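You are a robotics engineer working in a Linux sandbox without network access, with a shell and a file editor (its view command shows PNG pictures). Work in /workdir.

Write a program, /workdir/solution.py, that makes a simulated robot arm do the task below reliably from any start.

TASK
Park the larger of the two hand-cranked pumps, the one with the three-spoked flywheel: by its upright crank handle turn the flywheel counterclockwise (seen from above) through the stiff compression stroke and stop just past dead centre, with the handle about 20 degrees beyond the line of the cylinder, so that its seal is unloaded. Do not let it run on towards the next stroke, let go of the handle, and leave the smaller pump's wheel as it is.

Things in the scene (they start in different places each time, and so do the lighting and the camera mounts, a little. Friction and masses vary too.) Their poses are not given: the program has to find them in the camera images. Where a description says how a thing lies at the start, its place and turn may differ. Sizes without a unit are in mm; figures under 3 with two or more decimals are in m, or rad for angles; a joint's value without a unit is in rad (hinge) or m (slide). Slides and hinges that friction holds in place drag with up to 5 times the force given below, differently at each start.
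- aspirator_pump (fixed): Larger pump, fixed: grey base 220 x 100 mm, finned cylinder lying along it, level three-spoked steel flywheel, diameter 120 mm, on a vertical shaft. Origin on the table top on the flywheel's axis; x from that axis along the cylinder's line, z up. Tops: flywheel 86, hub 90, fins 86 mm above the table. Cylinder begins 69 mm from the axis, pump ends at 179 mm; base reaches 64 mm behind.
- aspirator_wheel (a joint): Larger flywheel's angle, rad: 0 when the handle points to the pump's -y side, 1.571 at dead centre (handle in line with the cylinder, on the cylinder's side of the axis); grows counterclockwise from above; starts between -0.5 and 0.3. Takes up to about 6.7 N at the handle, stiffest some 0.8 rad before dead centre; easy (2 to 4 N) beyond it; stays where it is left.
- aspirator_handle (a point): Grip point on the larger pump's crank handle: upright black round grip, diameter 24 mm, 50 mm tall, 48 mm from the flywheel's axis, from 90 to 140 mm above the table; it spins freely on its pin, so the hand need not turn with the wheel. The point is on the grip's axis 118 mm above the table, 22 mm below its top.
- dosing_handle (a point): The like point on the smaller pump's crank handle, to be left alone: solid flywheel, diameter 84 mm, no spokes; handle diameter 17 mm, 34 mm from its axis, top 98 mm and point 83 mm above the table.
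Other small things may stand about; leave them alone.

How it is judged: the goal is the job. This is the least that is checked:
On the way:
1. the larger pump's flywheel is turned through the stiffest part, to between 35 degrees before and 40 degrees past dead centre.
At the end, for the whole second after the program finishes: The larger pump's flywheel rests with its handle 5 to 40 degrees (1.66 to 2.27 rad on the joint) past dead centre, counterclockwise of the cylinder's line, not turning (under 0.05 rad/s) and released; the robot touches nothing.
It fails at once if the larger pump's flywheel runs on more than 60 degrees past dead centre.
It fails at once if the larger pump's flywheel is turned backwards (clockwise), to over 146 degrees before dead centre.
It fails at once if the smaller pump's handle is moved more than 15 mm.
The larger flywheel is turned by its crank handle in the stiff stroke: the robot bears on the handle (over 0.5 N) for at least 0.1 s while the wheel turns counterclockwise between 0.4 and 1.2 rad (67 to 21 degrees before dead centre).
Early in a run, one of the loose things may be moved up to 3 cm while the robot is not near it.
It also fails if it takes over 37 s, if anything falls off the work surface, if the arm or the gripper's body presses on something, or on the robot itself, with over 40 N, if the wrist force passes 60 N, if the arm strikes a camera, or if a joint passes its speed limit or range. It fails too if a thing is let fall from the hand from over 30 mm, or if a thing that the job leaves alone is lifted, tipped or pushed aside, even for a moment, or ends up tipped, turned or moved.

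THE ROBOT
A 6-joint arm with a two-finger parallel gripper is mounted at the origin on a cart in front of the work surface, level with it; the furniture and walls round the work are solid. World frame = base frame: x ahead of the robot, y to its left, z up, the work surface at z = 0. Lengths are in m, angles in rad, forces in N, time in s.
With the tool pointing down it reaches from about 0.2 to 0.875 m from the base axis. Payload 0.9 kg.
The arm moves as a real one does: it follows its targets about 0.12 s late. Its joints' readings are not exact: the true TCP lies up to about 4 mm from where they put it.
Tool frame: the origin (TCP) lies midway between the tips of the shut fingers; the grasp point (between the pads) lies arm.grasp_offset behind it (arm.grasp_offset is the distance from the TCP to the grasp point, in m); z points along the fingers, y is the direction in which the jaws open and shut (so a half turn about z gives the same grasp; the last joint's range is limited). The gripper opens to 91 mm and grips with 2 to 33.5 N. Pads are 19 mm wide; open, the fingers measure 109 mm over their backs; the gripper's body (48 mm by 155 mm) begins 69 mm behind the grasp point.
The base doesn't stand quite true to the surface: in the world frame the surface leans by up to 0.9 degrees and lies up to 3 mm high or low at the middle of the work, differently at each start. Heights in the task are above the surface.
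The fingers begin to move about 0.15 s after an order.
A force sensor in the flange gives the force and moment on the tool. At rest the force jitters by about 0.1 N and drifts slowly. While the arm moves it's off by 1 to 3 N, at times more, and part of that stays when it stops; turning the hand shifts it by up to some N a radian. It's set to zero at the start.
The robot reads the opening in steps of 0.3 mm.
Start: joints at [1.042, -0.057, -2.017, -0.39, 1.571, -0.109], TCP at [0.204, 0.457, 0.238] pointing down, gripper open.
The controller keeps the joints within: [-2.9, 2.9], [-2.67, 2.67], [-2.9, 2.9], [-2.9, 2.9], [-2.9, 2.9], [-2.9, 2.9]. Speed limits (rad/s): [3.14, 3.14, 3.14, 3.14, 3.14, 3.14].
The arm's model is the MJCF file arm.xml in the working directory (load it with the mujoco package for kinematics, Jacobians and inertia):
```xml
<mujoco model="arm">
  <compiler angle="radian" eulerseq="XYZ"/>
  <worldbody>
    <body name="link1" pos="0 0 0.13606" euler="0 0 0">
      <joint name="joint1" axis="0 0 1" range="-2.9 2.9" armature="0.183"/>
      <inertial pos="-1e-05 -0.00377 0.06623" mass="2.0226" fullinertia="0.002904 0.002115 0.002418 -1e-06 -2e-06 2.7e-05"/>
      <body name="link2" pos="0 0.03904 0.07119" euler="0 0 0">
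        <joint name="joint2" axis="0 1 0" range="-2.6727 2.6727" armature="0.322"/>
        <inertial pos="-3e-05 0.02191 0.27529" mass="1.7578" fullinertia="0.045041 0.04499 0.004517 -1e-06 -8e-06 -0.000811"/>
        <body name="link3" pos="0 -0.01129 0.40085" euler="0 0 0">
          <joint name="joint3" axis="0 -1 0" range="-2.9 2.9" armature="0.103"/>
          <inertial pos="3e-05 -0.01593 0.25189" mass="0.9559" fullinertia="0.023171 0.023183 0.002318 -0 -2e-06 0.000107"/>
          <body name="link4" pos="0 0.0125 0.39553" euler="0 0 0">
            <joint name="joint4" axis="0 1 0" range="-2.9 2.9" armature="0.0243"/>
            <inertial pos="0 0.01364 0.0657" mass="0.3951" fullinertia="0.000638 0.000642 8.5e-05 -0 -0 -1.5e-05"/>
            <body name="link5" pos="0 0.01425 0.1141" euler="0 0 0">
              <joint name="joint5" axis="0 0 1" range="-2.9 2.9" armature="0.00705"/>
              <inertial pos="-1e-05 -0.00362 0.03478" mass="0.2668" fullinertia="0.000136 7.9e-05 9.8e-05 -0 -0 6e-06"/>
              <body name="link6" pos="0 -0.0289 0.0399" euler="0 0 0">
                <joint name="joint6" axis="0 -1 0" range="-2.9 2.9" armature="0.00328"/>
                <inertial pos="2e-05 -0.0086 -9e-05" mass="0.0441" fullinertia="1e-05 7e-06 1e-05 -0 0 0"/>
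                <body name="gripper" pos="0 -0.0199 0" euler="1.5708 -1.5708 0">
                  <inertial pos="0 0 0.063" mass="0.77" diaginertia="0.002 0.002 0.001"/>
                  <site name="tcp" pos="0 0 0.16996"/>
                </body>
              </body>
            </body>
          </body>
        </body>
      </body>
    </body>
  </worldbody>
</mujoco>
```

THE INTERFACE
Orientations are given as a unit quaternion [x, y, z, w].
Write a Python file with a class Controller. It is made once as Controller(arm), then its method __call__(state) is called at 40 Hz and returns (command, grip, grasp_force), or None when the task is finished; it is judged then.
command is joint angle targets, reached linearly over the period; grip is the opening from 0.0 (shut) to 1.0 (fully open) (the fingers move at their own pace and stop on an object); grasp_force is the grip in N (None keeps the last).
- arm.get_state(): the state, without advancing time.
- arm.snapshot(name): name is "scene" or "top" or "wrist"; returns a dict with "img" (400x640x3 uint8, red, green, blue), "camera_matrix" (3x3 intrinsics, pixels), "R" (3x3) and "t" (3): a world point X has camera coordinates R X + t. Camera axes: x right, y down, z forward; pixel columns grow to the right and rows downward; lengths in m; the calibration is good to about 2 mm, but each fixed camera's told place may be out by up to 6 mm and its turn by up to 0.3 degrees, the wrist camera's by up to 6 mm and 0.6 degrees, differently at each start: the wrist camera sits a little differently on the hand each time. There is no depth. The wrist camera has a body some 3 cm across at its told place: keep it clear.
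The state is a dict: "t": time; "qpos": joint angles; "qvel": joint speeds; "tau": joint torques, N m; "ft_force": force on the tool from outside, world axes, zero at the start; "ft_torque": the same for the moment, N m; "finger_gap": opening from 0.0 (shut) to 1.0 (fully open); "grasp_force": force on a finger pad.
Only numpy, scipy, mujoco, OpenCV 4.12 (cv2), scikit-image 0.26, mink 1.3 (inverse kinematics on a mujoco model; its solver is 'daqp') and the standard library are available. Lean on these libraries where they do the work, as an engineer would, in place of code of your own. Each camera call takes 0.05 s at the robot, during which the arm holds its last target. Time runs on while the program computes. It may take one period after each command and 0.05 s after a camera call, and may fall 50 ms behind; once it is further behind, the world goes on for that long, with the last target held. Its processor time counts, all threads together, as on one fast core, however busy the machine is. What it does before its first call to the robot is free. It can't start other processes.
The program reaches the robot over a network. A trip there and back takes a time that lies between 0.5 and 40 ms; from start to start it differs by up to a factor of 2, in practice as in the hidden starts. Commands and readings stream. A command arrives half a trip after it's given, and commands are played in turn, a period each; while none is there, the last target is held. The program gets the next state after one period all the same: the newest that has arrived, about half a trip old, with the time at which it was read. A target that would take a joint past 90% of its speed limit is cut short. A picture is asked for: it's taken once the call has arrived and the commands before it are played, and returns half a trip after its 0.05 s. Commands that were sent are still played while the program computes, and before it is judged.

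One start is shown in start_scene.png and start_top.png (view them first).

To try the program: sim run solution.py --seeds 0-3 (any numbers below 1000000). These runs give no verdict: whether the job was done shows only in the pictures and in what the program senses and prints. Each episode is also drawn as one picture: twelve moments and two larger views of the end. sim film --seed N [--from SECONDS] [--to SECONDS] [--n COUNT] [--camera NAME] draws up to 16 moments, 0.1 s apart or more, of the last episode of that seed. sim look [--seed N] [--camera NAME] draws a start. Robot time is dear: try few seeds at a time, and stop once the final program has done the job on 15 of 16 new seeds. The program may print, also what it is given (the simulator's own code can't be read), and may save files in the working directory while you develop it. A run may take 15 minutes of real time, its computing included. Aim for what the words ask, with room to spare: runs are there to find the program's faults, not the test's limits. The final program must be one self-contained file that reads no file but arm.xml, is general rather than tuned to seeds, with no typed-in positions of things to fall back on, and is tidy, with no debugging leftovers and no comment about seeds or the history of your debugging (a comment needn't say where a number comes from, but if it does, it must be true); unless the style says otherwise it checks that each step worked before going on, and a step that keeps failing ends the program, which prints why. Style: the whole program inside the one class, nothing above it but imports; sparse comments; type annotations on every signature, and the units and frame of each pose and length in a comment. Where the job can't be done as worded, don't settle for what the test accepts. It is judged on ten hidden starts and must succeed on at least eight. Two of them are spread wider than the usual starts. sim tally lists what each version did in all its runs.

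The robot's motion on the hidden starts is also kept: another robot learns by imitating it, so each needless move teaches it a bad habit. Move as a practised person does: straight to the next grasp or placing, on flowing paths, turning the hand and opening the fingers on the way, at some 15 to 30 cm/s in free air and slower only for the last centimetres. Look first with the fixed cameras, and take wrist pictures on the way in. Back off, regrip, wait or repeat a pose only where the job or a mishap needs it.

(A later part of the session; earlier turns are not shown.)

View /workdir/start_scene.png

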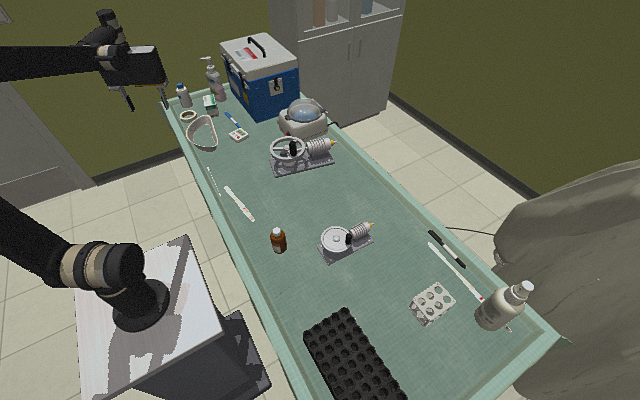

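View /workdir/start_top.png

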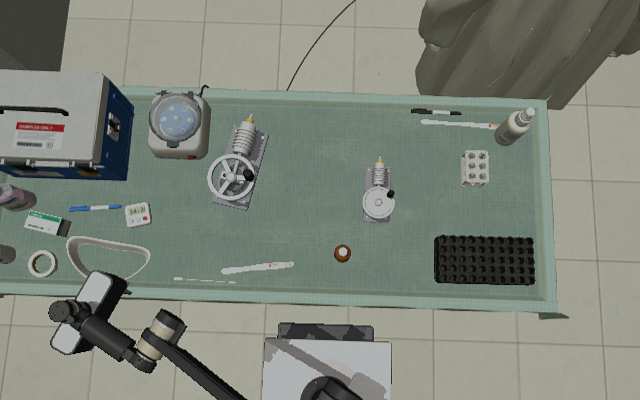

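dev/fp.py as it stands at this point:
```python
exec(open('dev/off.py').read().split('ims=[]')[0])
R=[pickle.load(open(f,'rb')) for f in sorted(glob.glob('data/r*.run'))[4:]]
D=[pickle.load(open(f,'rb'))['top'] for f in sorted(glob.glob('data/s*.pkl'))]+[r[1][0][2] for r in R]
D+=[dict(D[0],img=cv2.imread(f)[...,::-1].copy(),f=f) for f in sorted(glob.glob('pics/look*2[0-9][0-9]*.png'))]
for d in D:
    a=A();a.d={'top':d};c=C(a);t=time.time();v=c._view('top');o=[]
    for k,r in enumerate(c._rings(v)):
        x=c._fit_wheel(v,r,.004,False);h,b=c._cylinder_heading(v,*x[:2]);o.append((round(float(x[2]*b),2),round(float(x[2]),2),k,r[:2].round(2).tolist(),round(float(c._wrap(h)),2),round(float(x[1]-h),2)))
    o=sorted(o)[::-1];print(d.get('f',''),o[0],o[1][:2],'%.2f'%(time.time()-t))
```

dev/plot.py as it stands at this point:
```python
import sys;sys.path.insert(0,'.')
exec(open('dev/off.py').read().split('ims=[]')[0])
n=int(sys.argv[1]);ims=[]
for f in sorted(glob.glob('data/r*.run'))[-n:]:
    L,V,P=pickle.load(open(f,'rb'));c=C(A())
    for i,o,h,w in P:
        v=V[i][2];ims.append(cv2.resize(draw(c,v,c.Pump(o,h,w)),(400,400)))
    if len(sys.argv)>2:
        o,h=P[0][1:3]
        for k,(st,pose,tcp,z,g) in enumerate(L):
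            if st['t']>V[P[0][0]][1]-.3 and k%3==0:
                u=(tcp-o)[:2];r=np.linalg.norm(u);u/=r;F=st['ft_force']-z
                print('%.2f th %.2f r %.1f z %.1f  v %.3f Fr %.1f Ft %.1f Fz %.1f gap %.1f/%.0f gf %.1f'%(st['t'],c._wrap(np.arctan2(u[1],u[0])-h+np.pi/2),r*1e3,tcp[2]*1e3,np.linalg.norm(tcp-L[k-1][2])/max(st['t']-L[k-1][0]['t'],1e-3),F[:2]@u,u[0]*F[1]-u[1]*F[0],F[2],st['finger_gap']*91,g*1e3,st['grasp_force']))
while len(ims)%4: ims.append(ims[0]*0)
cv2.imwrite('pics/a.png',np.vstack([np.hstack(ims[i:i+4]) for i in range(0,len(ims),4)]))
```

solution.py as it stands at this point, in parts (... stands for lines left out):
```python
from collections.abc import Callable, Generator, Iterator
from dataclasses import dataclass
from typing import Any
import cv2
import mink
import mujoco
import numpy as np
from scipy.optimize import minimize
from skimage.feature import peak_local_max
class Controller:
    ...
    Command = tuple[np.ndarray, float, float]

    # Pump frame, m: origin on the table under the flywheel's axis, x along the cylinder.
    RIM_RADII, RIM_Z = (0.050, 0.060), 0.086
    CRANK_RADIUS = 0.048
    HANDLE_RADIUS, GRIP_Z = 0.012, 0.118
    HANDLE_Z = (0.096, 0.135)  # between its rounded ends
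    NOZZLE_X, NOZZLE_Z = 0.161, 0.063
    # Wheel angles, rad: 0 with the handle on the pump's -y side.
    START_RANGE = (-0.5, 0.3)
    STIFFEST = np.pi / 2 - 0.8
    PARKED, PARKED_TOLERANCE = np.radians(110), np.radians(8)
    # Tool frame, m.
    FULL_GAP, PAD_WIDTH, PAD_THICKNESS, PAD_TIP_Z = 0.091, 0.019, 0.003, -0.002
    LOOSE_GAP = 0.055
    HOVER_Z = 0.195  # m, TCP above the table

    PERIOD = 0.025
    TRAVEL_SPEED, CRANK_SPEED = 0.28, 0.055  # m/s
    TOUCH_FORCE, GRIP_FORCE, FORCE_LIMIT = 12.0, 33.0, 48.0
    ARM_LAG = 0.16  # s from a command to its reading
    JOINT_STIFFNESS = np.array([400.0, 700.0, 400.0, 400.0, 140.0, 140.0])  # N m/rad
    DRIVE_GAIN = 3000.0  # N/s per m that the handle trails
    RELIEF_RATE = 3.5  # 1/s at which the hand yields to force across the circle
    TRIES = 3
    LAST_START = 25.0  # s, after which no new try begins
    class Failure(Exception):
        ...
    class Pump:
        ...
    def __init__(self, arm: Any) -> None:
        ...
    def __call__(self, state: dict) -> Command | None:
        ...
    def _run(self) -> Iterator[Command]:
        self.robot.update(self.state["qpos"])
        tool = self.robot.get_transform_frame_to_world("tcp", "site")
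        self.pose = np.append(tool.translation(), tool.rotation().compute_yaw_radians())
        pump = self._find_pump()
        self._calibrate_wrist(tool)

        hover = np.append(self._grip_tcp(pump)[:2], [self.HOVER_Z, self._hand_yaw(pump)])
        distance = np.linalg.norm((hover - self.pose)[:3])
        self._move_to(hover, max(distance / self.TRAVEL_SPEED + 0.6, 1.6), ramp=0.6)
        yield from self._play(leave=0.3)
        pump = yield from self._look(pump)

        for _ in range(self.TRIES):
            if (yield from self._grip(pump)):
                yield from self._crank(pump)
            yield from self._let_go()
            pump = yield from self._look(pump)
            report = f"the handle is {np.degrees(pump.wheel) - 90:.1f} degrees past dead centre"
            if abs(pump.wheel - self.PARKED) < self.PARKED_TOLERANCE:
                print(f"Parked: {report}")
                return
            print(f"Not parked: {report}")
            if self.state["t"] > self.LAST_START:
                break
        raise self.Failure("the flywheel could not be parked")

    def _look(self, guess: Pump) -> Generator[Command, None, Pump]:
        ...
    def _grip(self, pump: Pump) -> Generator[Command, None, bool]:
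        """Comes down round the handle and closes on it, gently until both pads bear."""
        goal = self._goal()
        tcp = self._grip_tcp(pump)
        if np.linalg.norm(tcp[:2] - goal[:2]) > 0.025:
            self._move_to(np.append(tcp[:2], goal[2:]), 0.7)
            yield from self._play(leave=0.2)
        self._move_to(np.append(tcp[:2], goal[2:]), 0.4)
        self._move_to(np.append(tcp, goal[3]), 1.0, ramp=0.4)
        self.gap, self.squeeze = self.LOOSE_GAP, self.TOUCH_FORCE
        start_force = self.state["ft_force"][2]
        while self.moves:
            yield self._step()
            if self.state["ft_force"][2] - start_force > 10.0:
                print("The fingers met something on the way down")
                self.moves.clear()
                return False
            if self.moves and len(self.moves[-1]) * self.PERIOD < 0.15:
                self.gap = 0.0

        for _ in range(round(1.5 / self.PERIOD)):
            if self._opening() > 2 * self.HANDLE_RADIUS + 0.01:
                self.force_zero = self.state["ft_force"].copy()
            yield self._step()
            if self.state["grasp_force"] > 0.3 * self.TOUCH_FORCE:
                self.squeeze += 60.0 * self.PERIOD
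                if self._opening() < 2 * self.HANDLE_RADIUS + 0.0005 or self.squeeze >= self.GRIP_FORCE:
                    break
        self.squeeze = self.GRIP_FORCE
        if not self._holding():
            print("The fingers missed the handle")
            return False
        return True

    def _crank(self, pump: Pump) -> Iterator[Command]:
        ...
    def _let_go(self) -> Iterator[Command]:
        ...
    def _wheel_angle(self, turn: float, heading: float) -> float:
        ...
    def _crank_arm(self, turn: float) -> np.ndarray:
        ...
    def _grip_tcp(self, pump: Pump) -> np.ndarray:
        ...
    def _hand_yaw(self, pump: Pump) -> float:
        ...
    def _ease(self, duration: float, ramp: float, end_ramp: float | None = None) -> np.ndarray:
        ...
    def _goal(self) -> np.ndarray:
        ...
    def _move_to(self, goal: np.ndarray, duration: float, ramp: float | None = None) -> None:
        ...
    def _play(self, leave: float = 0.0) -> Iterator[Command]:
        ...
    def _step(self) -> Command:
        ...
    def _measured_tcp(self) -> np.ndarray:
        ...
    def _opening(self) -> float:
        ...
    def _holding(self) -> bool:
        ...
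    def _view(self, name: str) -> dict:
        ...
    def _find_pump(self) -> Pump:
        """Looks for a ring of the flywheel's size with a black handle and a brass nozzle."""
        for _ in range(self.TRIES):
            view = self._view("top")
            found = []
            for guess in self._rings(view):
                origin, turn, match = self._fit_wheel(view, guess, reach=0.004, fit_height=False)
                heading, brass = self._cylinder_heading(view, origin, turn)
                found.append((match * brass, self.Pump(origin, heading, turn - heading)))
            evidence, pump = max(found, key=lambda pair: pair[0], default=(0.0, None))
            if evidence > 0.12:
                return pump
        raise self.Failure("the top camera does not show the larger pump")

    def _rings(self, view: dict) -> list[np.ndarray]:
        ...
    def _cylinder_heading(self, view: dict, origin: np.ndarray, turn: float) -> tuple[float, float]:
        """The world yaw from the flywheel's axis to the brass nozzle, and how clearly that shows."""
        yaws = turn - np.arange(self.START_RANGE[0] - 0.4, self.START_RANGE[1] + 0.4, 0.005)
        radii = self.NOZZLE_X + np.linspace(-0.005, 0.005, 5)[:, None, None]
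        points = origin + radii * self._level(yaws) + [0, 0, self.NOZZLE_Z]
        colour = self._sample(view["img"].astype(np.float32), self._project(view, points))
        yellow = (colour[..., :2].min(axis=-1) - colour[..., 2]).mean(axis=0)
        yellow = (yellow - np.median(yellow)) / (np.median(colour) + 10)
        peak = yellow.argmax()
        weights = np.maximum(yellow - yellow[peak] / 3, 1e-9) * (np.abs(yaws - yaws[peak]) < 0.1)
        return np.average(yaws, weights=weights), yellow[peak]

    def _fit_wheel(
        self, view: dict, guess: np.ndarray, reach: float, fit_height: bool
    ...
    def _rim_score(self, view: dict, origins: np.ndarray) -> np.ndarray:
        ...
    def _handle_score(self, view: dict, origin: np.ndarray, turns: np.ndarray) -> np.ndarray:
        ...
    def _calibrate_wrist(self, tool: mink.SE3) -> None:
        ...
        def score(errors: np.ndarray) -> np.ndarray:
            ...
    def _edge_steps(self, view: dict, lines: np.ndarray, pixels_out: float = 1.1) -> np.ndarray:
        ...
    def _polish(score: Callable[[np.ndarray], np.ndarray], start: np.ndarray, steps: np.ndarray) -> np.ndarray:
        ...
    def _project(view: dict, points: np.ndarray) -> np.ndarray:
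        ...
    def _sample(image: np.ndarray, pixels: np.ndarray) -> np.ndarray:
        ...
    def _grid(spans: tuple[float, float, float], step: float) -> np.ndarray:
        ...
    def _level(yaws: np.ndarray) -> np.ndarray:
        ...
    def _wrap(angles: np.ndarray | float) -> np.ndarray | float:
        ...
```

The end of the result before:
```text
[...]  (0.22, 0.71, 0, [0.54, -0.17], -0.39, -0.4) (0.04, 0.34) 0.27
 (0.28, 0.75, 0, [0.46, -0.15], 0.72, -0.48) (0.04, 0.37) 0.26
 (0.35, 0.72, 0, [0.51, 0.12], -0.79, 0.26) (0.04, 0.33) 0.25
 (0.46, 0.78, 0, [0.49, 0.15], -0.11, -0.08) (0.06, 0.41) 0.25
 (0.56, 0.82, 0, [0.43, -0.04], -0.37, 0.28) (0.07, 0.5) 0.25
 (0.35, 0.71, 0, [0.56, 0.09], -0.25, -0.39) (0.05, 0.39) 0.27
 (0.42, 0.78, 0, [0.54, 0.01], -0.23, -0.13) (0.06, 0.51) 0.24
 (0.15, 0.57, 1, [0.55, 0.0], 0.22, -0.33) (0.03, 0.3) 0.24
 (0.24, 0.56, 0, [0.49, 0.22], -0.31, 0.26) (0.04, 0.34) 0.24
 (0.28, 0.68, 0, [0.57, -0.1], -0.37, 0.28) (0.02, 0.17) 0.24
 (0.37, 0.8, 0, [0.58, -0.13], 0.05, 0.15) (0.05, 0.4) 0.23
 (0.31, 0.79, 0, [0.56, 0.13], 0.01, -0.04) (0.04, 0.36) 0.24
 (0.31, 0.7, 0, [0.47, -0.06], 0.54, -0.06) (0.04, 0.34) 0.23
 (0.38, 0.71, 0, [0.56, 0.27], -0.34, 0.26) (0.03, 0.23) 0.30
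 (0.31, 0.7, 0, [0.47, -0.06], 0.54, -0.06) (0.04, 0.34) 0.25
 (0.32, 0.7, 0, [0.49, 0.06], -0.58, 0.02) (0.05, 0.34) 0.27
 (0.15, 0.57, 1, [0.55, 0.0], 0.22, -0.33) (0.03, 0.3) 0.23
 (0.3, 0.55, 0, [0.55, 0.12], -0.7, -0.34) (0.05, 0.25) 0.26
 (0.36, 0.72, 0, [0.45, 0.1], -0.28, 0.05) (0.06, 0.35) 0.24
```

```bash
cd /workdir; sed -i "s#sorted(glob.glob('pics/look\*2\[0-9\]\[0-9\]\*.png'))#[f'pics/look_{i}.png' for i in range(4,44) if glob.glob(f'pics/look_{i}.png')]#" dev/fp.py; python -c "
import cv2;print(cv2.imread('pics/look_20.png').shape)"; OMP_NUM_THREADS=1 python dev/fp.py | grep look
```

```text
(400, 640, 3)
pics/look_4.png (0.44, 0.8, 0, [0.49, 0.12], 0.35, 0.24) (0.06, 0.39) 0.23
pics/look_5.png (0.26, 0.75, 0, [0.48, 0.17], 0.13, 0.21) (0.04, 0.35) 0.23
pics/look_6.png (0.49, 0.78, 0, [0.54, 0.24], -0.58, -0.18) (0.07, 0.19) 0.23
pics/look_7.png (0.18, 0.69, 0, [0.57, 0.2], 0.17, 0.18) (0.06, 0.38) 0.24
pics/look_8.png (0.31, 0.72, 0, [0.54, 0.09], -0.41, 0.1) (0.05, 0.18) 0.25
pics/look_9.png (0.11, 0.6, 0, [0.57, 0.04], -0.22, 0.27) (0.01, 0.28) 0.29
pics/look_10.png (0.24, 0.65, 0, [0.46, 0.16], 0.08, 0.18) (0.03, 0.26) 0.25
pics/look_11.png (0.36, 0.81, 0, [0.51, 0.1], 0.3, 0.28) (0.06, 0.38) 0.27
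pics/look_12.png (0.32, 0.66, 0, [0.5, 0.19], -0.28, -0.39) (0.03, 0.16) 0.26
pics/look_13.png (0.28, 0.74, 0, [0.45, -0.2], -0.41, -0.22) (0.04, 0.17) 0.24
pics/look_14.png (0.54, 0.83, 0, [0.43, -0.05], 0.62, -0.02) (0.09, 0.42) 0.23
pics/look_15.png (0.3, 0.63, 0, [0.44, 0.14], -0.01, -0.03) (0.04, 0.31) 0.23
pics/look_16.png (0.24, 0.57, 0, [0.42, -0.11], -0.03, 0.08) (0.05, 0.38) 0.23
pics/look_17.png (0.34, 0.69, 0, [0.46, -0.05], 0.43, -0.46) (0.04, 0.26) 0.23
pics/look_18.png (0.23, 0.64, 0, [0.54, 0.13], 0.37, 0.07) (0.04, 0.22) 0.22
pics/look_19.png (0.22, 0.78, 0, [0.6, 0.03], -0.04, -0.28) (0.01, 0.4) 0.23
pics/look_20.png (0.41, 0.82, 0, [0.51, 0.18], 0.05, -0.43) (0.07, 0.43) 0.22
pics/look_21.png (0.35, 0.78, 0, [0.46, 0.08], 0.07, -0.51) (0.04, 0.16) 0.22
pics/look_22.png (0.42, 0.81, 0, [0.51, 0.04], -0.14, -0.18) (0.1, 0.28) 0.22
pics/look_23.png (0.36, 0.7, 0, [0.44, -0.03], 0.61, -0.33) (0.03, 0.29) 0.22
pics/look_24.png (0.23, 0.68, 0, [0.53, -0.05], 0.47, -0.39) (0.05, 0.13) 0.24
pics/look_25.png (0.28, 0.66, 0, [0.48, 0.15], 0.51, -0.01) (0.04, 0.18) 0.22
pics/look_26.png (0.26, 0.65, 0, [0.55, -0.09], 0.23, -0.13) (0.02, 0.25) 0.22
pics/look_27.png (0.19, 0.64, 0, [0.46, -0.06], -0.14, 0.09) (0.14, 0.31) 0.23
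pics/look_28.png (0.24, 0.64, 0, [0.51, -0.13], -0.24, -0.37) (0.03, 0.28) 0.22
pics/look_29.png (0.46, 0.72, 0, [0.43, 0.14], -0.09, 0.25) (0.08, 0.4) 0.23
pics/look_30.png (0.32, 0.67, 0, [0.48, 0.05], -0.3, 0.01) (0.05, 0.28) 0.22
pics/look_31.png (0.19, 0.68, 0, [0.57, -0.06], 0.13, -0.38) (0.03, 0.24) 0.22
pics/look_32.png (0.29, 0.71, 0, [0.49, 0.13], -0.19, 0.25) (0.15, 0.27) 0.22
pics/look_33.png (0.3, 0.71, 0, [0.52, 0.11], 0.03, 0.11) (0.05, 0.32) 0.22
pics/look_34.png (0.3, 0.71, 0, [0.47, 0.0], 0.56, 0.2) (0.05, 0.38) 0.22
pics/look_35.png (0.19, 0.53, 0, [0.49, -0.06], 0.34, -0.37) (0.04, 0.32) 0.22
pics/look_36.png (0.46, 0.8, 0, [0.54, -0.09], -0.21, -0.35) (0.06, 0.18) 0.22
pics/look_37.png (0.32, 0.8, 0, [0.5, -0.24], -0.11, -0.11) (0.06, 0.39) 0.21
pics/look_38.png (0.13, 0.65, 0, [0.56, 0.18], 0.28, 0.02) (0.03, 0.31) 0.22
pics/look_39.png (0.25, 0.64, 0, [0.43, -0.11], -0.43, 0.11) (0.03, 0.16) 0.21
pics/look_40.png (0.43, 0.83, 0, [0.52, -0.21], -0.02, 0.15) (0.06, 0.39) 0.22
pics/look_41.png (0.32, 0.74, 0, [0.52, 0.08], -0.17, -0.03) (0.06, 0.17) 0.22
pics/look_42.png (0.24, 0.76, 0, [0.56, 0.23], -0.17, -0.12) (0.06, 0.17) 0.23
pics/look_43.png (0.4, 0.8, 0, [0.52, 0.06], -0.55, -0.01) (0.07, 0.41) 0.22
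```

```bash
cd /workdir; OMP_NUM_THREADS=1 python dev/fp.py > /tmp/old.txt; python - <<'E'
s=open('solution.py').read()
s=s.replace('''        peak = yellow.argmax()
''','''        # Only the right nozzle has the grey cylinder, not the green cloth, leading up to it.
        radii = np.linspace(*self.CYLINDER_X, 12)[:, None, None]
        points = origin + radii * self._level(yaws) + [0, 0, self.NOZZLE_Z]
        green = (self._sample(view["log"], self._project(view, points)) @ [-0.5, 1.0, -0.5]).mean(axis=0)
        yellow *= np.interp(green, np.percentile(green, [20, 90]), [1.0, 0.1])
        peak = yellow.argmax()
''').replace("    NOZZLE_X, NOZZLE_Z","    CYLINDER_X = (0.075, 0.145)\n    NOZZLE_X, NOZZLE_Z")
s=s.replace("match * brass,","match * np.sqrt(brass),").replace("evidence > 0.12","evidence > 0.18")
open('solution.py','w').write(s)
E
sed -i 's/x\[2\]\*b)/x[2]*b**.5)/' dev/fp.py; OMP_NUM_THREADS=1 python dev/fp.py > /tmp/new.txt; python - <<'E'
import re
g=lambda f:[eval(re.search(r'\(.*\)',l).group().replace(') (','),(')) for l in open(f)]
o,n=g('/tmp/old.txt'),g('/tmp/new.txt')
print(len(n),'same place',all(a[0][3]==b[0][3] for a,b in zip(o,n)),'max heading change',max(abs(a[0][4]-b[0][4]) for a,b in zip(o,n)))
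print('true',sorted(b[0][0] for b in n)[:6],'false',sorted(b[1][0] for b in n)[-6:],'min ratio',min(b[0][0]/b[1][0] for b in n))
E
sim run solution.py --seeds 111-112 | grep -v drawn; sim run solution.py --seeds 100 | grep -v drawn
```

```text
60 same place True max heading change 0.0
true [0.26, 0.29, 0.29, 0.29, 0.32, 0.35] false [0.18, 0.18, 0.18, 0.19, 0.2, 0.21] min ratio 1.6666666666666665
seed 111: ran (9.29 s)
  peaks (forces smoothed over 0.04 s; joint_speed as a share of its limit): {'wrist_N': 17.44, 'joint_speed': 0.21}
  printed:
    Parked: the handle is 21.8 degrees past dead centre
seed 112: ran (8.56 s, 0.06 s of it while the program computed)
  peaks (forces smoothed over 0.04 s; joint_speed as a share of its limit): {'wrist_N': 8.79, 'joint_speed': 0.23}
  printed:
    Parked: the handle is 25.3 degrees past dead centre
2 run
seed 100: ran (8.9 s)
  peaks (forces smoothed over 0.04 s; joint_speed as a share of its limit): {'wrist_N': 37.06, 'joint_speed': 0.29}
  printed:
    Parked: the handle is 19.2 degrees past dead centre
1 run
```

```bash
cd /workdir; cat solution.py dev/wrap.txt > dev/w.py; cat > dev/t.py <<'E'
exec(open('dev/off.py').read().split('ims=[]')[0])
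L,V,P=pickle.load(open(sorted(glob.glob('data/r*.run'))[-1],'rb'));c=C(A());o,h=P[0][1:3];a,b,n=map(float,sys.argv[1:])
ang=lambda p:c._wrap(np.arctan2(p[1]-o[1],p[0]-o[0])-h+np.pi/2)
for k,(st,pose,tcp,z,g) in enumerate(L):
    if a<st['t']<b and k%n==0:
        u=(tcp-o)[:2];r=np.linalg.norm(u);u/=r;F=st['ft_force']-z
        print('%.2f cmd %.3f th %.3f r %.1f z %.1f  Fr %.1f Ft %.1f Fz %.1f gap %.1f gf %.1f'%(st['t'],ang(pose),ang(tcp),r*1e3,tcp[2]*1e3,F[:2]@u,u[0]*F[1]-u[1]*F[0],F[2],st['finger_gap']*91,st['grasp_force']))
E
sim run dev/w.py --seeds 100 | grep look; python dev/t.py 3.3 4.1 1;  python dev/plot.py 1; sim run dev/w.py --seeds 112 | grep look; python dev/t.py 4.6 6.6 3
```

View /workdir/pics/a.png

```text
    look t=2.16 [ 0.5574  0.1257 -0.0043] [ 9.3  5.9 -4.3] hd -0.70 wheel -0.329 (was -0.344) [-0.4  4.4 -0.2]
    look t=7.51 [ 0.5547  0.1265 -0.005 ] [-2.7  0.8 -0.7] hd -0.70 wheel 1.906 (was -0.329) [-0.4  4.4 -0.2]
3.31 cmd -0.329 th -0.333 r 47.4 z 103.4  Fr 0.0 Ft 0.0 Fz 0.0 gap 53.8 gf 0.0
3.33 cmd -0.329 th -0.333 r 47.4 z 103.1  Fr 0.0 Ft 0.0 Fz 0.0 gap 51.9 gf 0.0
3.36 cmd -0.329 th -0.333 r 47.4 z 103.0  Fr 0.0 Ft 0.0 Fz 0.0 gap 49.0 gf 0.0
3.38 cmd -0.329 th -0.333 r 47.4 z 102.9  Fr 0.0 Ft 0.0 Fz 0.0 gap 45.8 gf 0.0
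3.41 cmd -0.329 th -0.333 r 47.4 z 102.8  Fr 0.0 Ft 0.0 Fz 0.0 gap 42.3 gf 0.0
3.43 cmd -0.329 th -0.333 r 47.4 z 102.8  Fr 0.0 Ft 0.0 Fz 0.0 gap 38.8 gf 0.0
3.46 cmd -0.329 th -0.334 r 47.4 z 102.7  Fr 0.0 Ft 0.0 Fz 0.0 gap 35.2 gf 0.0
3.48 cmd -0.329 th -0.335 r 47.5 z 102.7  Fr 2.7 Ft -1.1 Fz 3.9 gap 31.7 gf 3.2
3.51 cmd -0.329 th -0.350 r 48.6 z 102.2  Fr 23.3 Ft -9.3 Fz 23.3 gap 28.2 gf 12.4
3.53 cmd -0.329 th -0.373 r 48.8 z 102.3  Fr 21.7 Ft -8.5 Fz 21.2 gap 27.2 gf 12.1
3.56 cmd -0.329 th -0.399 r 48.9 z 102.3  Fr 24.1 Ft -10.9 Fz 23.4 gap 25.6 gf 13.6
3.58 cmd -0.409 th -0.410 r 49.4 z 102.2  Fr 27.6 Ft -11.6 Fz 26.1 gap 24.3 gf 15.1
3.61 cmd -0.408 th -0.414 r 49.8 z 102.3  Fr 24.3 Ft -9.4 Fz 22.6 gap 23.4 gf 16.6
3.63 cmd -0.406 th -0.414 r 49.8 z 102.2  Fr 25.2 Ft -9.9 Fz 26.1 gap 23.4 gf 33.1
3.66 cmd -0.400 th -0.415 r 49.9 z 102.3  Fr 21.1 Ft -6.9 Fz 19.4 gap 23.4 gf 33.0
3.68 cmd -0.392 th -0.416 r 50.0 z 102.4  Fr 14.7 Ft -4.6 Fz 12.9 gap 23.4 gf 33.0
3.71 cmd -0.380 th -0.416 r 50.0 z 102.5  Fr 9.8 Ft -3.2 Fz 8.0 gap 23.4 gf 33.0
3.73 cmd -0.364 th -0.416 r 50.1 z 102.5  Fr 6.2 Ft -2.8 Fz 4.0 gap 23.4 gf 33.0
3.76 cmd -0.345 th -0.417 r 50.1 z 102.6  Fr 3.9 Ft -1.8 Fz 1.9 gap 23.4 gf 33.0
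3.78 cmd -0.323 th -0.416 r 50.2 z 102.6  Fr 2.9 Ft -2.3 Fz 0.9 gap 23.4 gf 33.0
3.81 cmd -0.298 th -0.416 r 50.2 z 102.6  Fr 2.2 Ft -4.0 Fz 1.0 gap 23.4 gf 33.0
3.83 cmd -0.271 th -0.415 r 50.2 z 102.6  Fr 2.4 Ft -4.7 Fz 0.8 gap 23.4 gf 33.0
3.86 cmd -0.244 th -0.414 r 50.2 z 102.6  Fr 2.5 Ft -6.4 Fz 1.6 gap 23.4 gf 33.0
3.88 cmd -0.216 th -0.414 r 50.2 z 102.6  Fr 2.9 Ft -7.8 Fz 2.1 gap 23.4 gf 33.0
3.91 cmd -0.187 th -0.413 r 50.2 z 102.6  Fr 3.3 Ft -9.5 Fz 2.7 gap 23.4 gf 33.0
3.93 cmd -0.159 th -0.412 r 50.1 z 102.5  Fr 4.2 Ft -11.4 Fz 4.4 gap 23.4 gf 33.0
3.96 cmd -0.131 th -0.411 r 50.1 z 102.5  Fr 7.0 Ft -13.9 Fz 7.5 gap 23.4 gf 33.0
3.98 cmd -0.103 th -0.410 r 50.1 z 102.4  Fr 9.9 Ft -17.0 Fz 10.5 gap 23.4 gf 33.0
4.01 cmd -0.074 th -0.408 r 50.0 z 102.4  Fr 12.9 Ft -19.3 Fz 12.8 gap 23.4 gf 33.0
4.03 cmd -0.046 th -0.395 r 50.0 z 102.4  Fr 12.8 Ft -19.6 Fz 12.2 gap 23.4 gf 33.0
4.06 cmd -0.017 th -0.374 r 49.9 z 102.4  Fr 12.8 Ft -18.7 Fz 11.6 gap 23.4 gf 33.0
4.08 cmd 0.011 th -0.349 r 49.8 z 102.4  Fr 12.4 Ft -19.5 Fz 10.8 gap 23.4 gf 33.0
    look t=2.16 [ 0.4518  0.0875 -0.0058] [ 3.  -7.9 -5.8] hd -0.28 wheel 0.062 (was 0.047) [ 3.5  0.1 -2.4]
    look t=7.12 [ 0.4498  0.0878 -0.0084] [-1.9  0.2 -2.6] hd -0.28 wheel 2.012 (was 0.062) [ 3.5  0.1 -2.4]
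4.64 cmd 1.174 th 0.966 r 48.2 z 101.4  Fr -0.8 Ft -8.7 Fz -0.8 gap 23.4 gf 33.0
4.72 cmd 1.258 th 1.054 r 48.1 z 101.4  Fr -0.4 Ft -8.2 Fz -0.9 gap 23.4 gf 33.0
4.79 cmd 1.343 th 1.142 r 48.0 z 101.4  Fr 0.4 Ft -7.9 Fz -1.1 gap 23.4 gf 33.0
4.87 cmd 1.427 th 1.231 r 47.9 z 101.4  Fr -0.1 Ft -7.4 Fz -2.1 gap 23.4 gf 33.0
4.94 cmd 1.507 th 1.321 r 47.9 z 101.4  Fr 0.7 Ft -7.8 Fz -2.7 gap 23.4 gf 33.0
5.02 cmd 1.583 th 1.412 r 47.8 z 101.3  Fr 0.1 Ft -6.6 Fz -2.6 gap 23.4 gf 33.0
5.09 cmd 1.652 th 1.501 r 47.7 z 101.3  Fr 1.8 Ft -5.8 Fz -1.8 gap 23.4 gf 33.0
5.17 cmd 1.713 th 1.587 r 47.7 z 101.3  Fr 1.3 Ft -6.0 Fz -1.6 gap 23.4 gf 33.0
5.24 cmd 1.766 th 1.666 r 47.6 z 101.2  Fr 0.8 Ft -5.7 Fz -1.3 gap 23.4 gf 33.0
5.32 cmd 1.810 th 1.738 r 47.6 z 101.2  Fr 0.2 Ft -5.5 Fz -1.1 gap 23.4 gf 33.0
5.39 cmd 1.845 th 1.815 r 47.6 z 101.2  Fr 1.1 Ft -4.8 Fz -1.5 gap 23.4 gf 33.0
5.47 cmd 1.871 th 1.883 r 47.6 z 101.2  Fr -0.4 Ft -4.2 Fz -0.2 gap 23.4 gf 33.0
5.54 cmd 1.890 th 1.936 r 47.6 z 101.1  Fr -1.5 Ft -3.6 Fz 0.1 gap 23.4 gf 33.0
5.62 cmd 1.901 th 1.969 r 47.6 z 101.1  Fr -1.4 Ft -3.1 Fz 1.5 gap 23.4 gf 33.0
5.69 cmd 1.907 th 1.987 r 47.6 z 101.1  Fr -2.1 Ft -3.4 Fz 1.8 gap 23.4 gf 33.0
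5.77 cmd 1.909 th 1.989 r 47.6 z 101.1  Fr -1.9 Ft -2.9 Fz 2.1 gap 23.4 gf 33.0
5.84 cmd 1.910 th 1.988 r 47.6 z 101.1  Fr -1.4 Ft -1.8 Fz 2.1 gap 23.4 gf 33.0
5.92 cmd 1.930 th 1.987 r 47.6 z 101.1  Fr -0.9 Ft -0.6 Fz 1.8 gap 23.4 gf 33.0
5.99 cmd 1.981 th 1.986 r 47.6 z 101.1  Fr -1.1 Ft 0.5 Fz 1.5 gap 23.4 gf 33.0
6.07 cmd 1.988 th 1.987 r 47.6 z 101.1  Fr -0.5 Ft 0.1 Fz 1.4 gap 23.4 gf 33.0
6.14 cmd 1.988 th 1.987 r 47.6 z 101.1  Fr -0.4 Ft -1.2 Fz 1.5 gap 23.4 gf 33.0
6.22 cmd 1.988 th 1.987 r 47.6 z 101.1  Fr -1.0 Ft -1.0 Fz 1.0 gap 23.4 gf 33.0
6.29 cmd 1.988 th 2.000 r 47.5 z 100.9  Fr -0.4 Ft 0.2 Fz 0.3 gap 26.6 gf 0.0
6.37 cmd 1.988 th 2.014 r 47.5 z 100.8  Fr 0.1 Ft 0.4 Fz 0.4 gap 35.9 gf 0.0
6.44 cmd 1.988 th 2.003 r 47.5 z 100.8  Fr -0.7 Ft 0.1 Fz -0.0 gap 46.8 gf 0.0
6.52 cmd 1.988 th 1.999 r 47.1 z 100.8  Fr -0.3 Ft 0.2 Fz -0.8 gap 53.2 gf 0.0
6.59 cmd 1.988 th 1.999 r 46.4 z 103.5  Fr 0.0 Ft 0.2 Fz -1.1 gap 54.8 gf 0.0
```

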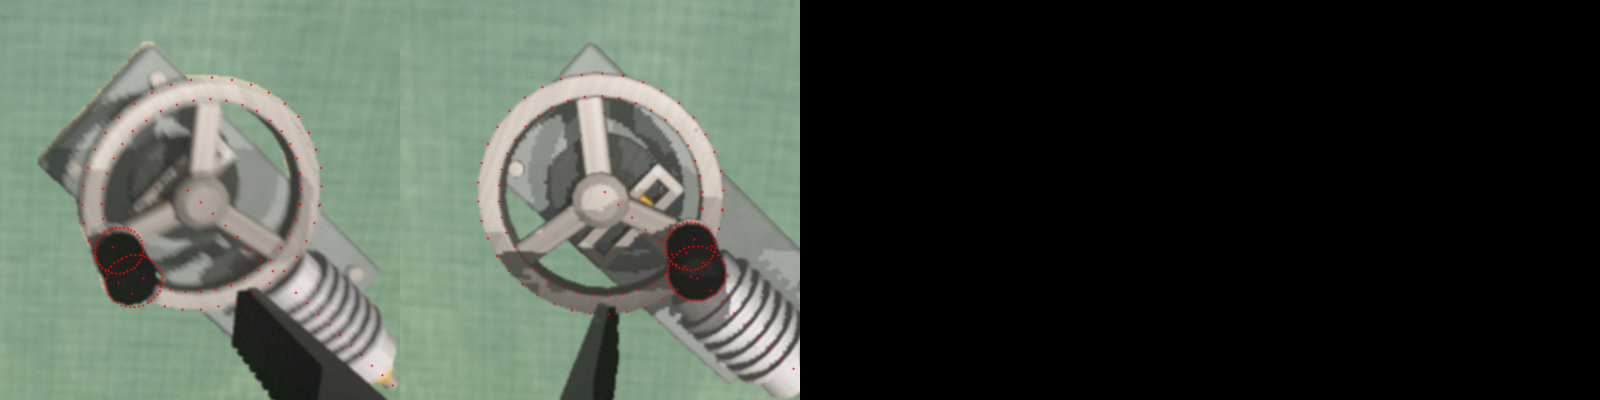

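```bash
cd /workdir; python - <<'E'
s=open('solution.py').read()
a=s.index('        for _ in range(round(1.5 / self.PERIOD)):\n            if self._opening() >');b=s.index('        self.squeeze = self.GRIP_FORCE\n')
s=s[:a]+'''        jaws = self._level(self.pose[3] - np.pi / 2)
        for _ in range(round(1.2 / self.PERIOD)):
            slack = self._opening() / 2 - self.HANDLE_RADIUS
            if slack < 0.0003:
                break
            if self.state["grasp_force"] > 0.3 * self.TOUCH_FORCE:
                # One pad touches first: the slack tells how far off centre the handle is.
                side = np.sign((self.state["ft_force"] - self.force_zero) @ jaws)
                miss = (self._measured_tcp() - self.pose[:3]) @ jaws + side * slack
                self.pose[:3] += 0.4 * miss * jaws
            elif slack > 0.007:
                self.force_zero = self.state["ft_force"].copy()
            yield self._step()
'''+s[b:]
s=s.replace('''        self.squeeze = self.GRIP_FORCE
        if not self._holding():''','''        self.squeeze = self.GRIP_FORCE
        if not self._holding() or self.state["grasp_force"] < 0.3 * self.TOUCH_FORCE:''') if False else s
s=s.replace("FORCE_LIMIT = 12.0,","FORCE_LIMIT = 6.0,").replace("self._play(leave=0.3)","self._play(leave=0.25)")
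s=s.replace("            if slack < 0.0003:\n                break\n            if self.state[\"grasp_force\"] > 0.3 * self.TOUCH_FORCE:","            touching = self.state[\"grasp_force\"] > 0.3 * self.TOUCH_FORCE\n            if touching and slack < 0.0003:\n                break\n            if touching:")
open('solution.py','w').write(s)
E
cat solution.py dev/wrap.txt > dev/w.py; sim run dev/w.py --seeds 100 | grep -v drawn; python dev/t.py 3.3 4.4 1
```

```text
seed 100: ran (9.1 s)
  peaks (forces smoothed over 0.04 s; joint_speed as a share of its limit): {'wrist_N': 27.41, 'joint_speed': 0.29}
  printed:
    look t=2.18 [ 0.5578  0.1253 -0.005 ] [ 9.8  5.5 -5. ] hd -0.70 wheel -0.329 (was -0.344) [-0.4  4.4 -0.2]
    look t=7.71 [ 0.5548  0.1263 -0.0049] [-3.   1.   0.1] hd -0.70 wheel 1.906 (was -0.329) [-0.4  4.4 -0.2]
    Parked: the handle is 19.2 degrees past dead centre
1 run
3.31 cmd -0.329 th -0.334 r 47.3 z 103.2  Fr 0.0 Ft 0.0 Fz 0.0 gap 55.1 gf 0.0
3.33 cmd -0.329 th -0.334 r 47.3 z 102.7  Fr 0.0 Ft 0.0 Fz 0.0 gap 53.8 gf 0.0
3.36 cmd -0.329 th -0.335 r 47.4 z 102.4  Fr 0.0 Ft 0.0 Fz 0.0 gap 51.9 gf 0.0
3.38 cmd -0.329 th -0.335 r 47.3 z 102.3  Fr 0.0 Ft 0.0 Fz 0.0 gap 49.0 gf 0.0
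3.41 cmd -0.329 th -0.335 r 47.3 z 102.2  Fr 0.0 Ft 0.0 Fz 0.0 gap 45.8 gf 0.0
3.43 cmd -0.329 th -0.335 r 47.3 z 102.1  Fr 0.0 Ft 0.0 Fz 0.0 gap 42.3 gf 0.0
3.46 cmd -0.329 th -0.336 r 47.3 z 102.1  Fr 0.0 Ft 0.0 Fz 0.0 gap 38.8 gf 0.0
3.48 cmd -0.329 th -0.336 r 47.3 z 102.1  Fr -0.2 Ft 0.2 Fz -0.2 gap 35.2 gf 0.0
3.51 cmd -0.343 th -0.339 r 47.7 z 101.9  Fr 9.0 Ft -3.8 Fz 7.4 gap 31.7 gf 6.4
3.53 cmd -0.351 th -0.348 r 48.0 z 101.8  Fr 10.8 Ft -4.8 Fz 12.2 gap 30.8 gf 6.0
3.56 cmd -0.356 th -0.359 r 47.9 z 101.8  Fr 10.8 Ft -4.0 Fz 11.5 gap 30.8 gf 6.1
3.58 cmd -0.359 th -0.373 r 47.7 z 101.8  Fr 10.9 Ft -3.9 Fz 11.5 gap 30.4 gf 6.0
3.61 cmd -0.360 th -0.382 r 48.0 z 101.8  Fr 10.4 Ft -4.8 Fz 12.5 gap 29.5 gf 6.0
3.63 cmd -0.361 th -0.387 r 48.5 z 101.8  Fr 10.3 Ft -4.4 Fz 12.4 gap 28.2 gf 6.0
3.66 cmd -0.362 th -0.392 r 49.1 z 101.8  Fr 11.4 Ft -4.0 Fz 11.4 gap 27.2 gf 6.0
3.68 cmd -0.362 th -0.397 r 49.6 z 101.8  Fr 11.4 Ft -4.5 Fz 12.0 gap 25.9 gf 6.0
3.71 cmd -0.363 th -0.400 r 50.1 z 101.8  Fr 11.1 Ft -4.9 Fz 12.0 gap 25.0 gf 6.0
3.73 cmd -0.403 th -0.403 r 50.4 z 101.8  Fr 10.8 Ft -5.1 Fz 11.4 gap 24.3 gf 6.0
3.76 cmd -0.402 th -0.405 r 50.7 z 101.8  Fr 10.3 Ft -4.2 Fz 10.8 gap 23.7 gf 6.2
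3.78 cmd -0.399 th -0.405 r 50.7 z 101.8  Fr 8.5 Ft -3.6 Fz 9.5 gap 23.4 gf 33.0
3.81 cmd -0.394 th -0.406 r 50.7 z 101.9  Fr 7.5 Ft -3.1 Fz 8.7 gap 23.4 gf 33.0
3.83 cmd -0.386 th -0.406 r 50.7 z 101.9  Fr 7.0 Ft -2.1 Fz 7.2 gap 23.4 gf 33.0
3.86 cmd -0.374 th -0.406 r 50.8 z 101.9  Fr 6.1 Ft -2.2 Fz 6.6 gap 23.4 gf 33.0
3.88 cmd -0.359 th -0.406 r 50.8 z 101.9  Fr 5.6 Ft -1.9 Fz 5.8 gap 23.4 gf 33.0
3.91 cmd -0.340 th -0.406 r 50.8 z 101.9  Fr 5.5 Ft -1.9 Fz 5.2 gap 23.4 gf 33.0
3.93 cmd -0.318 th -0.406 r 50.8 z 101.9  Fr 5.0 Ft -1.7 Fz 4.7 gap 23.4 gf 33.0
3.96 cmd -0.294 th -0.406 r 50.8 z 101.9  Fr 5.5 Ft -2.5 Fz 5.3 gap 23.4 gf 33.0
3.98 cmd -0.268 th -0.405 r 50.8 z 101.9  Fr 5.3 Ft -4.1 Fz 5.5 gap 23.4 gf 33.0
4.01 cmd -0.240 th -0.405 r 50.8 z 101.9  Fr 5.7 Ft -5.0 Fz 5.6 gap 23.4 gf 33.0
4.03 cmd -0.213 th -0.404 r 50.8 z 101.9  Fr 5.8 Ft -6.6 Fz 5.5 gap 23.4 gf 33.0
4.06 cmd -0.185 th -0.403 r 50.8 z 101.9  Fr 5.9 Ft -7.9 Fz 5.4 gap 23.4 gf 33.0
4.08 cmd -0.158 th -0.403 r 50.8 z 101.9  Fr 7.2 Ft -10.5 Fz 6.8 gap 23.4 gf 33.0
4.11 cmd -0.130 th -0.402 r 50.7 z 101.8  Fr 9.6 Ft -12.9 Fz 9.4 gap 23.4 gf 33.0
4.13 cmd -0.102 th -0.400 r 50.7 z 101.8  Fr 12.0 Ft -15.8 Fz 12.1 gap 23.4 gf 33.0
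4.16 cmd -0.075 th -0.399 r 50.6 z 101.7  Fr 15.2 Ft -17.9 Fz 14.7 gap 23.4 gf 33.0
4.18 cmd -0.047 th -0.392 r 50.6 z 101.7  Fr 15.9 Ft -19.4 Fz 14.6 gap 23.4 gf 33.0
4.21 cmd -0.019 th -0.373 r 50.5 z 101.7  Fr 15.7 Ft -18.9 Fz 13.8 gap 23.4 gf 33.0
4.23 cmd 0.009 th -0.349 r 50.5 z 101.8  Fr 15.6 Ft -18.9 Fz 12.9 gap 23.4 gf 33.0
4.26 cmd 0.037 th -0.320 r 50.4 z 101.8  Fr 14.4 Ft -19.1 Fz 10.2 gap 23.4 gf 33.0
4.28 cmd 0.065 th -0.288 r 50.3 z 101.8  Fr 12.6 Ft -19.1 Fz 8.2 gap 23.4 gf 33.0
4.31 cmd 0.093 th -0.254 r 50.2 z 101.8  Fr 10.2 Ft -19.3 Fz 6.1 gap 23.4 gf 33.0
4.33 cmd 0.121 th -0.220 r 50.2 z 101.9  Fr 8.2 Ft -19.7 Fz 3.9 gap 23.4 gf 33.0
4.36 cmd 0.150 th -0.186 r 50.1 z 101.9  Fr 7.1 Ft -19.9 Fz 1.8 gap 23.4 gf 33.0
4.38 cmd 0.178 th -0.152 r 50.0 z 101.9  Fr 5.5 Ft -20.3 Fz -0.0 gap 23.4 gf 33.0
```

```bash
cd /workdir; sed -i 's/closes on it, gently until both pads bear\./closes on it, gently until both pads bear./' solution.py; sim run solution.py --seeds 300-307 > /tmp/r1; sim run solution.py --seeds 308-315 > /tmp/r2; cat /tmp/r1 /tmp/r2 | grep -v -e drawn -e printed: | sed 's/peaks (.*limit)//'; sim tally | tail -1; python - <<'E'
import cv2,re,numpy as np
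fs=re.findall(r'picture: (\S+)',open('/tmp/r1').read()+open('/tmp/r2').read());print(len(fs))
ims=[cv2.resize(cv2.imread(f)[675:],(800,300),interpolation=cv2.INTER_AREA) for f in fs]
if len(ims)%2: ims.append(ims[0]*0)
cv2.imwrite('pics/final.png',np.vstack([np.hstack(ims[i:i+2]) for i in range(0,len(ims),2)]))
E
```

View /workdir/pics/final.png

```text
seed 300: ran (9.35 s)
  : {'wrist_N': 14.71, 'joint_speed': 0.26}
    Parked: the handle is 20.7 degrees past dead centre
seed 301: ran (9.36 s)
  : {'wrist_N': 11.99, 'joint_speed': 0.23}
    Parked: the handle is 20.5 degrees past dead centre
seed 302: ran (9.4 s)
  : {'wrist_N': 21.76, 'joint_speed': 0.23}
    Parked: the handle is 21.3 degrees past dead centre
seed 303: ran (9.64 s)
  : {'wrist_N': 21.58, 'joint_speed': 0.25}
    Parked: the handle is 20.5 degrees past dead centre
seed 304: ran (8.68 s, 0.07 s of it while the program computed)
  : {'wrist_N': 21.83, 'joint_speed': 0.3}
    Parked: the handle is 19.2 degrees past dead centre
seed 305: ran (8.98 s, 0.08 s of it while the program computed)
  : {'wrist_N': 24.32, 'joint_speed': 0.24}
    Parked: the handle is 19.9 degrees past dead centre
seed 306: ran (9.67 s, 0.15 s of it while the program computed)
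  : {'wrist_N': 13.75, 'joint_speed': 0.25}
    Parked: the handle is 20.0 degrees past dead centre
seed 307: ran (8.81 s, 0.06 s of it while the program computed)
  : {'wrist_N': 11.03, 'joint_speed': 0.2}
    Parked: the handle is 26.5 degrees past dead centre
8 run
seed 308: ran (9.68 s, 0.11 s of it while the program computed)
  : {'wrist_N': 12.58, 'joint_speed': 0.22}
    Parked: the handle is 21.6 degrees past dead centre
seed 309: ran (8.94 s, 0.05 s of it while the program computed)
  : {'wrist_N': 12.26, 'joint_speed': 0.2}
    Parked: the handle is 20.3 degrees past dead centre
seed 310: ran (9.26 s, 0.12 s of it while the program computed)
  : {'wrist_N': 20.13, 'joint_speed': 0.21}
    Parked: the handle is 20.4 degrees past dead centre
seed 311: ran (9.17 s, 0.08 s of it while the program computed)
  : {'wrist_N': 10.14, 'joint_speed': 0.21}
    Parked: the handle is 21.3 degrees past dead centre
seed 312: ran (8.72 s, 0.09 s of it while the program computed)
  : {'wrist_N': 27.06, 'joint_speed': 0.28}
    Parked: the handle is 19.5 degrees past dead centre
seed 313: ran (8.52 s)
  : {'wrist_N': 12.73, 'joint_speed': 0.24}
    Parked: the handle is 22.2 degrees past dead centre
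seed 314: ran (9.57 s)
  : {'wrist_N': 10.27, 'joint_speed': 0.23}
    Parked: the handle is 25.2 degrees past dead centre
seed 315: ran (9.06 s, 0.06 s of it while the program computed)
  : {'wrist_N': 10.43, 'joint_speed': 0.21}
    Parked: the handle is 23.4 degrees past dead centre
8 run
version 13, solution.py as it stands: 16 runs, on seeds 300-315; peak wrist force 27 N, highest fall 0 mm, largest shift of a thing to be left alone 0 mm
16
```

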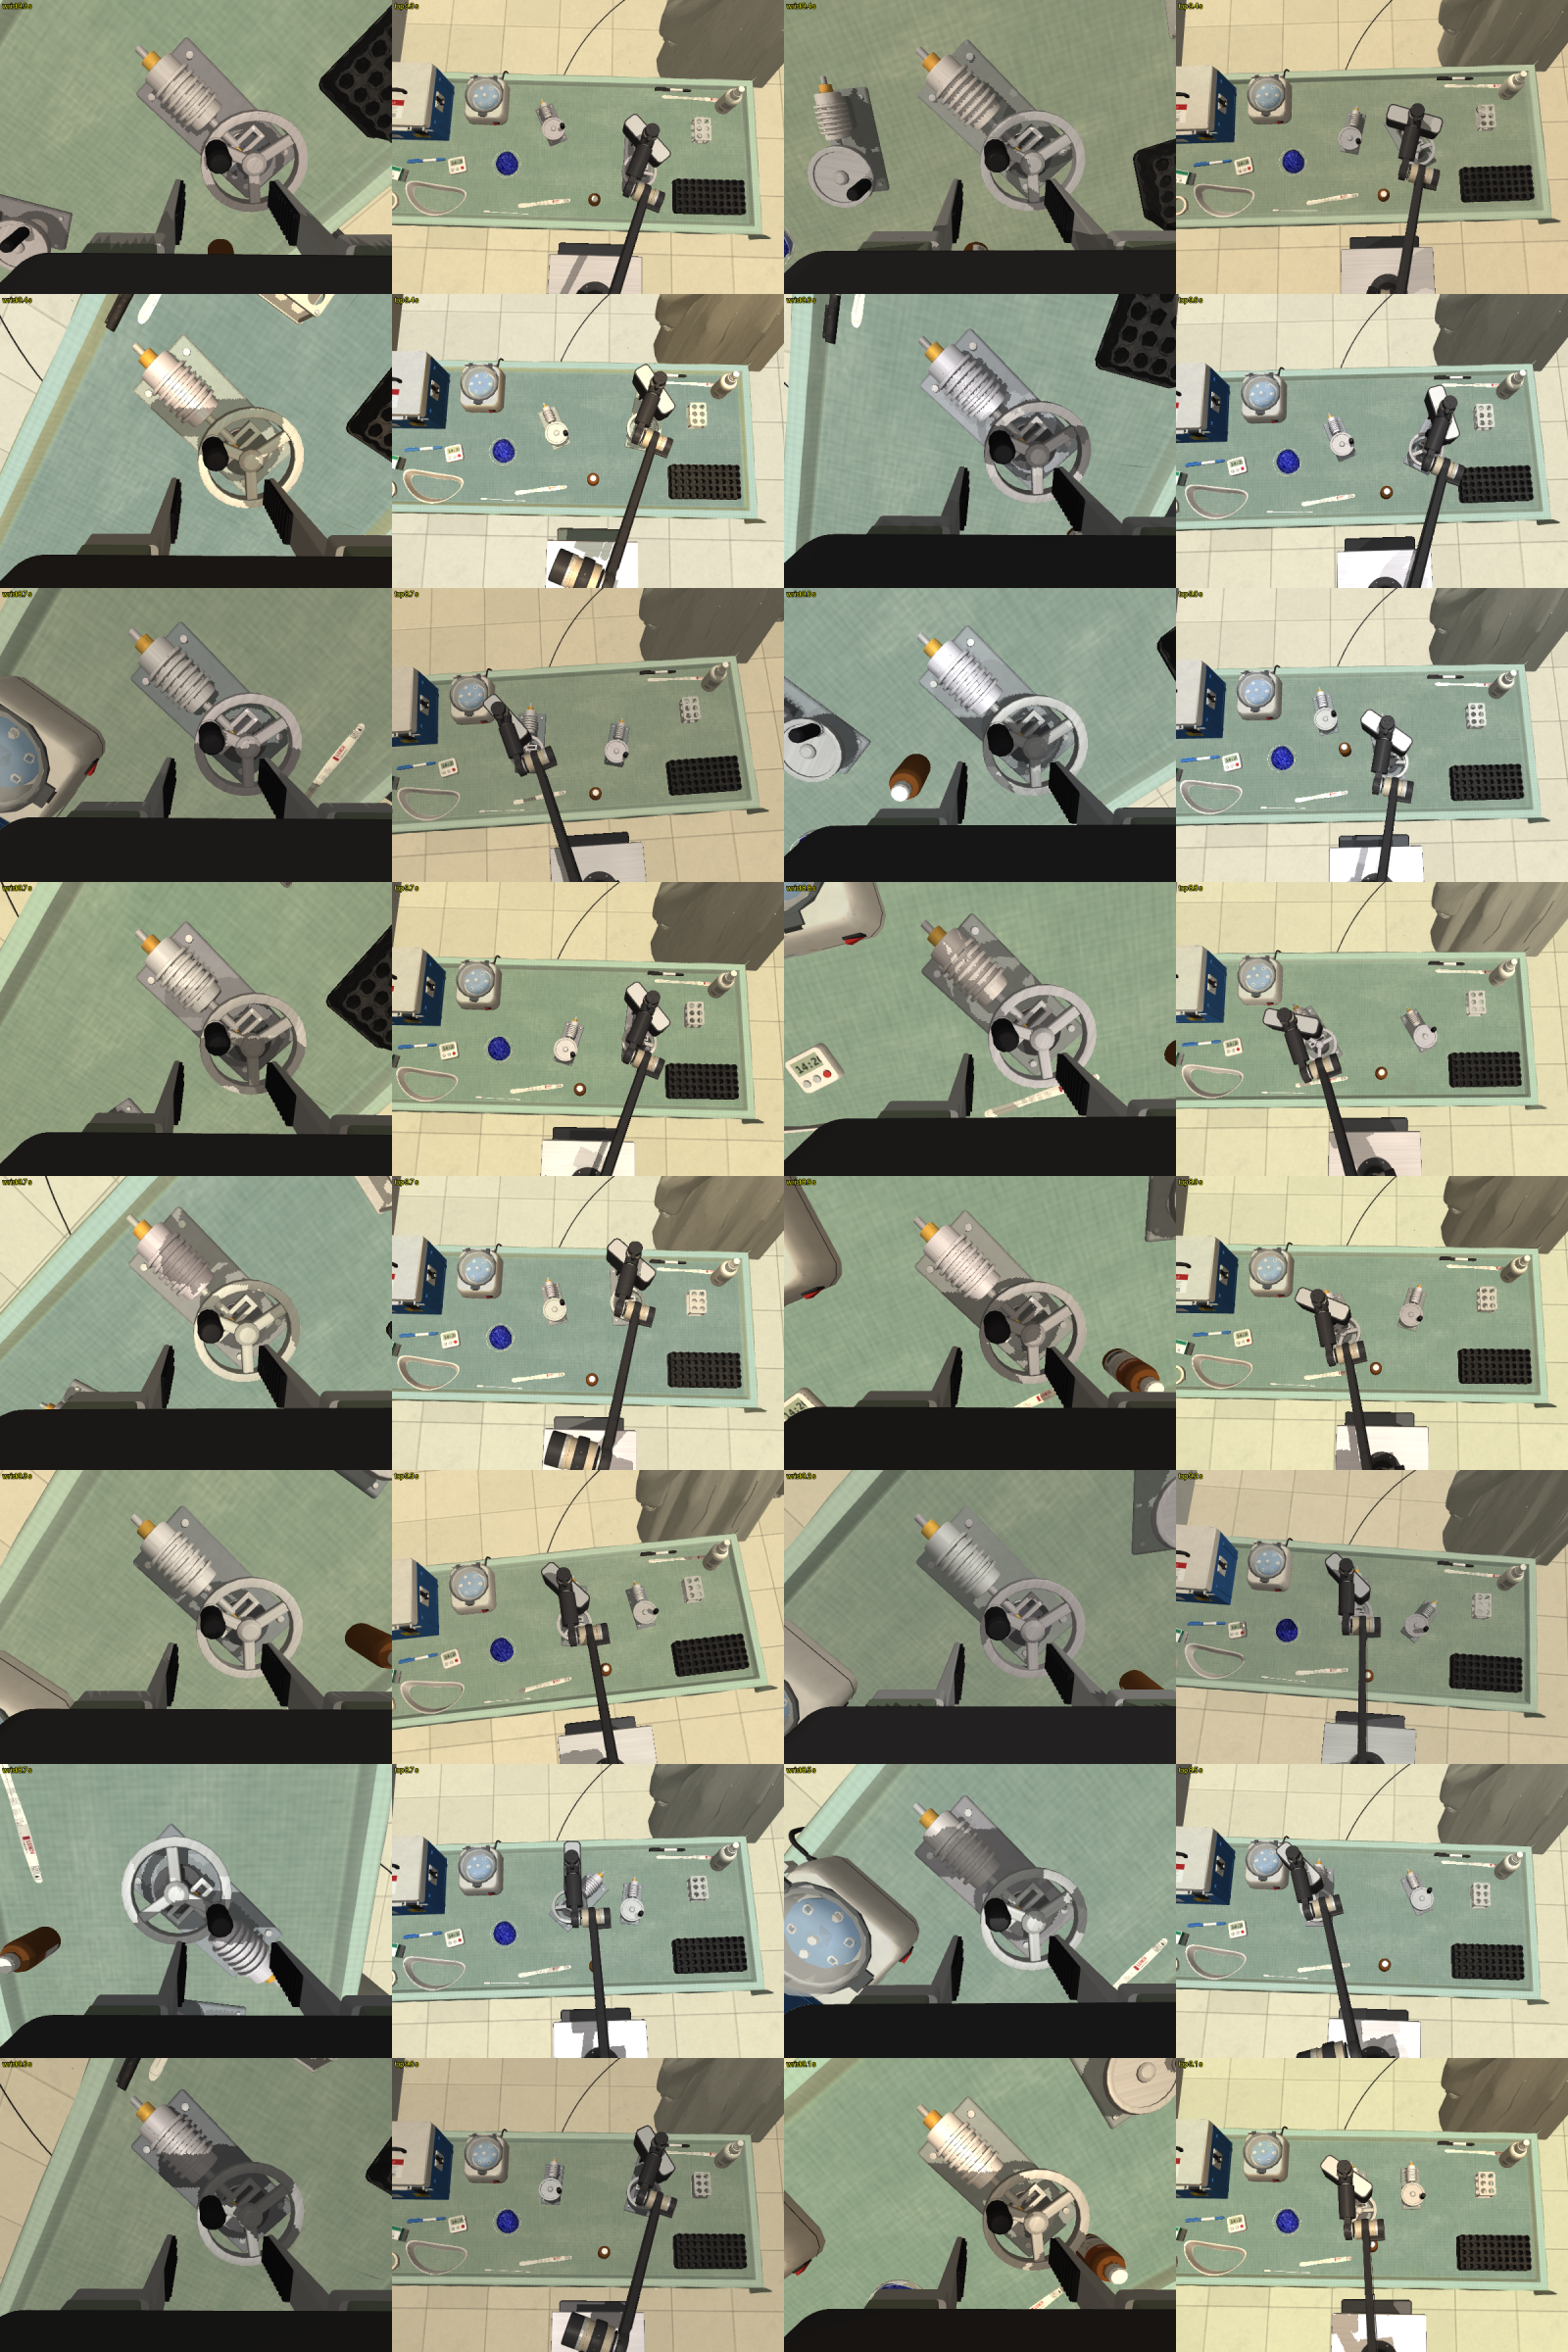

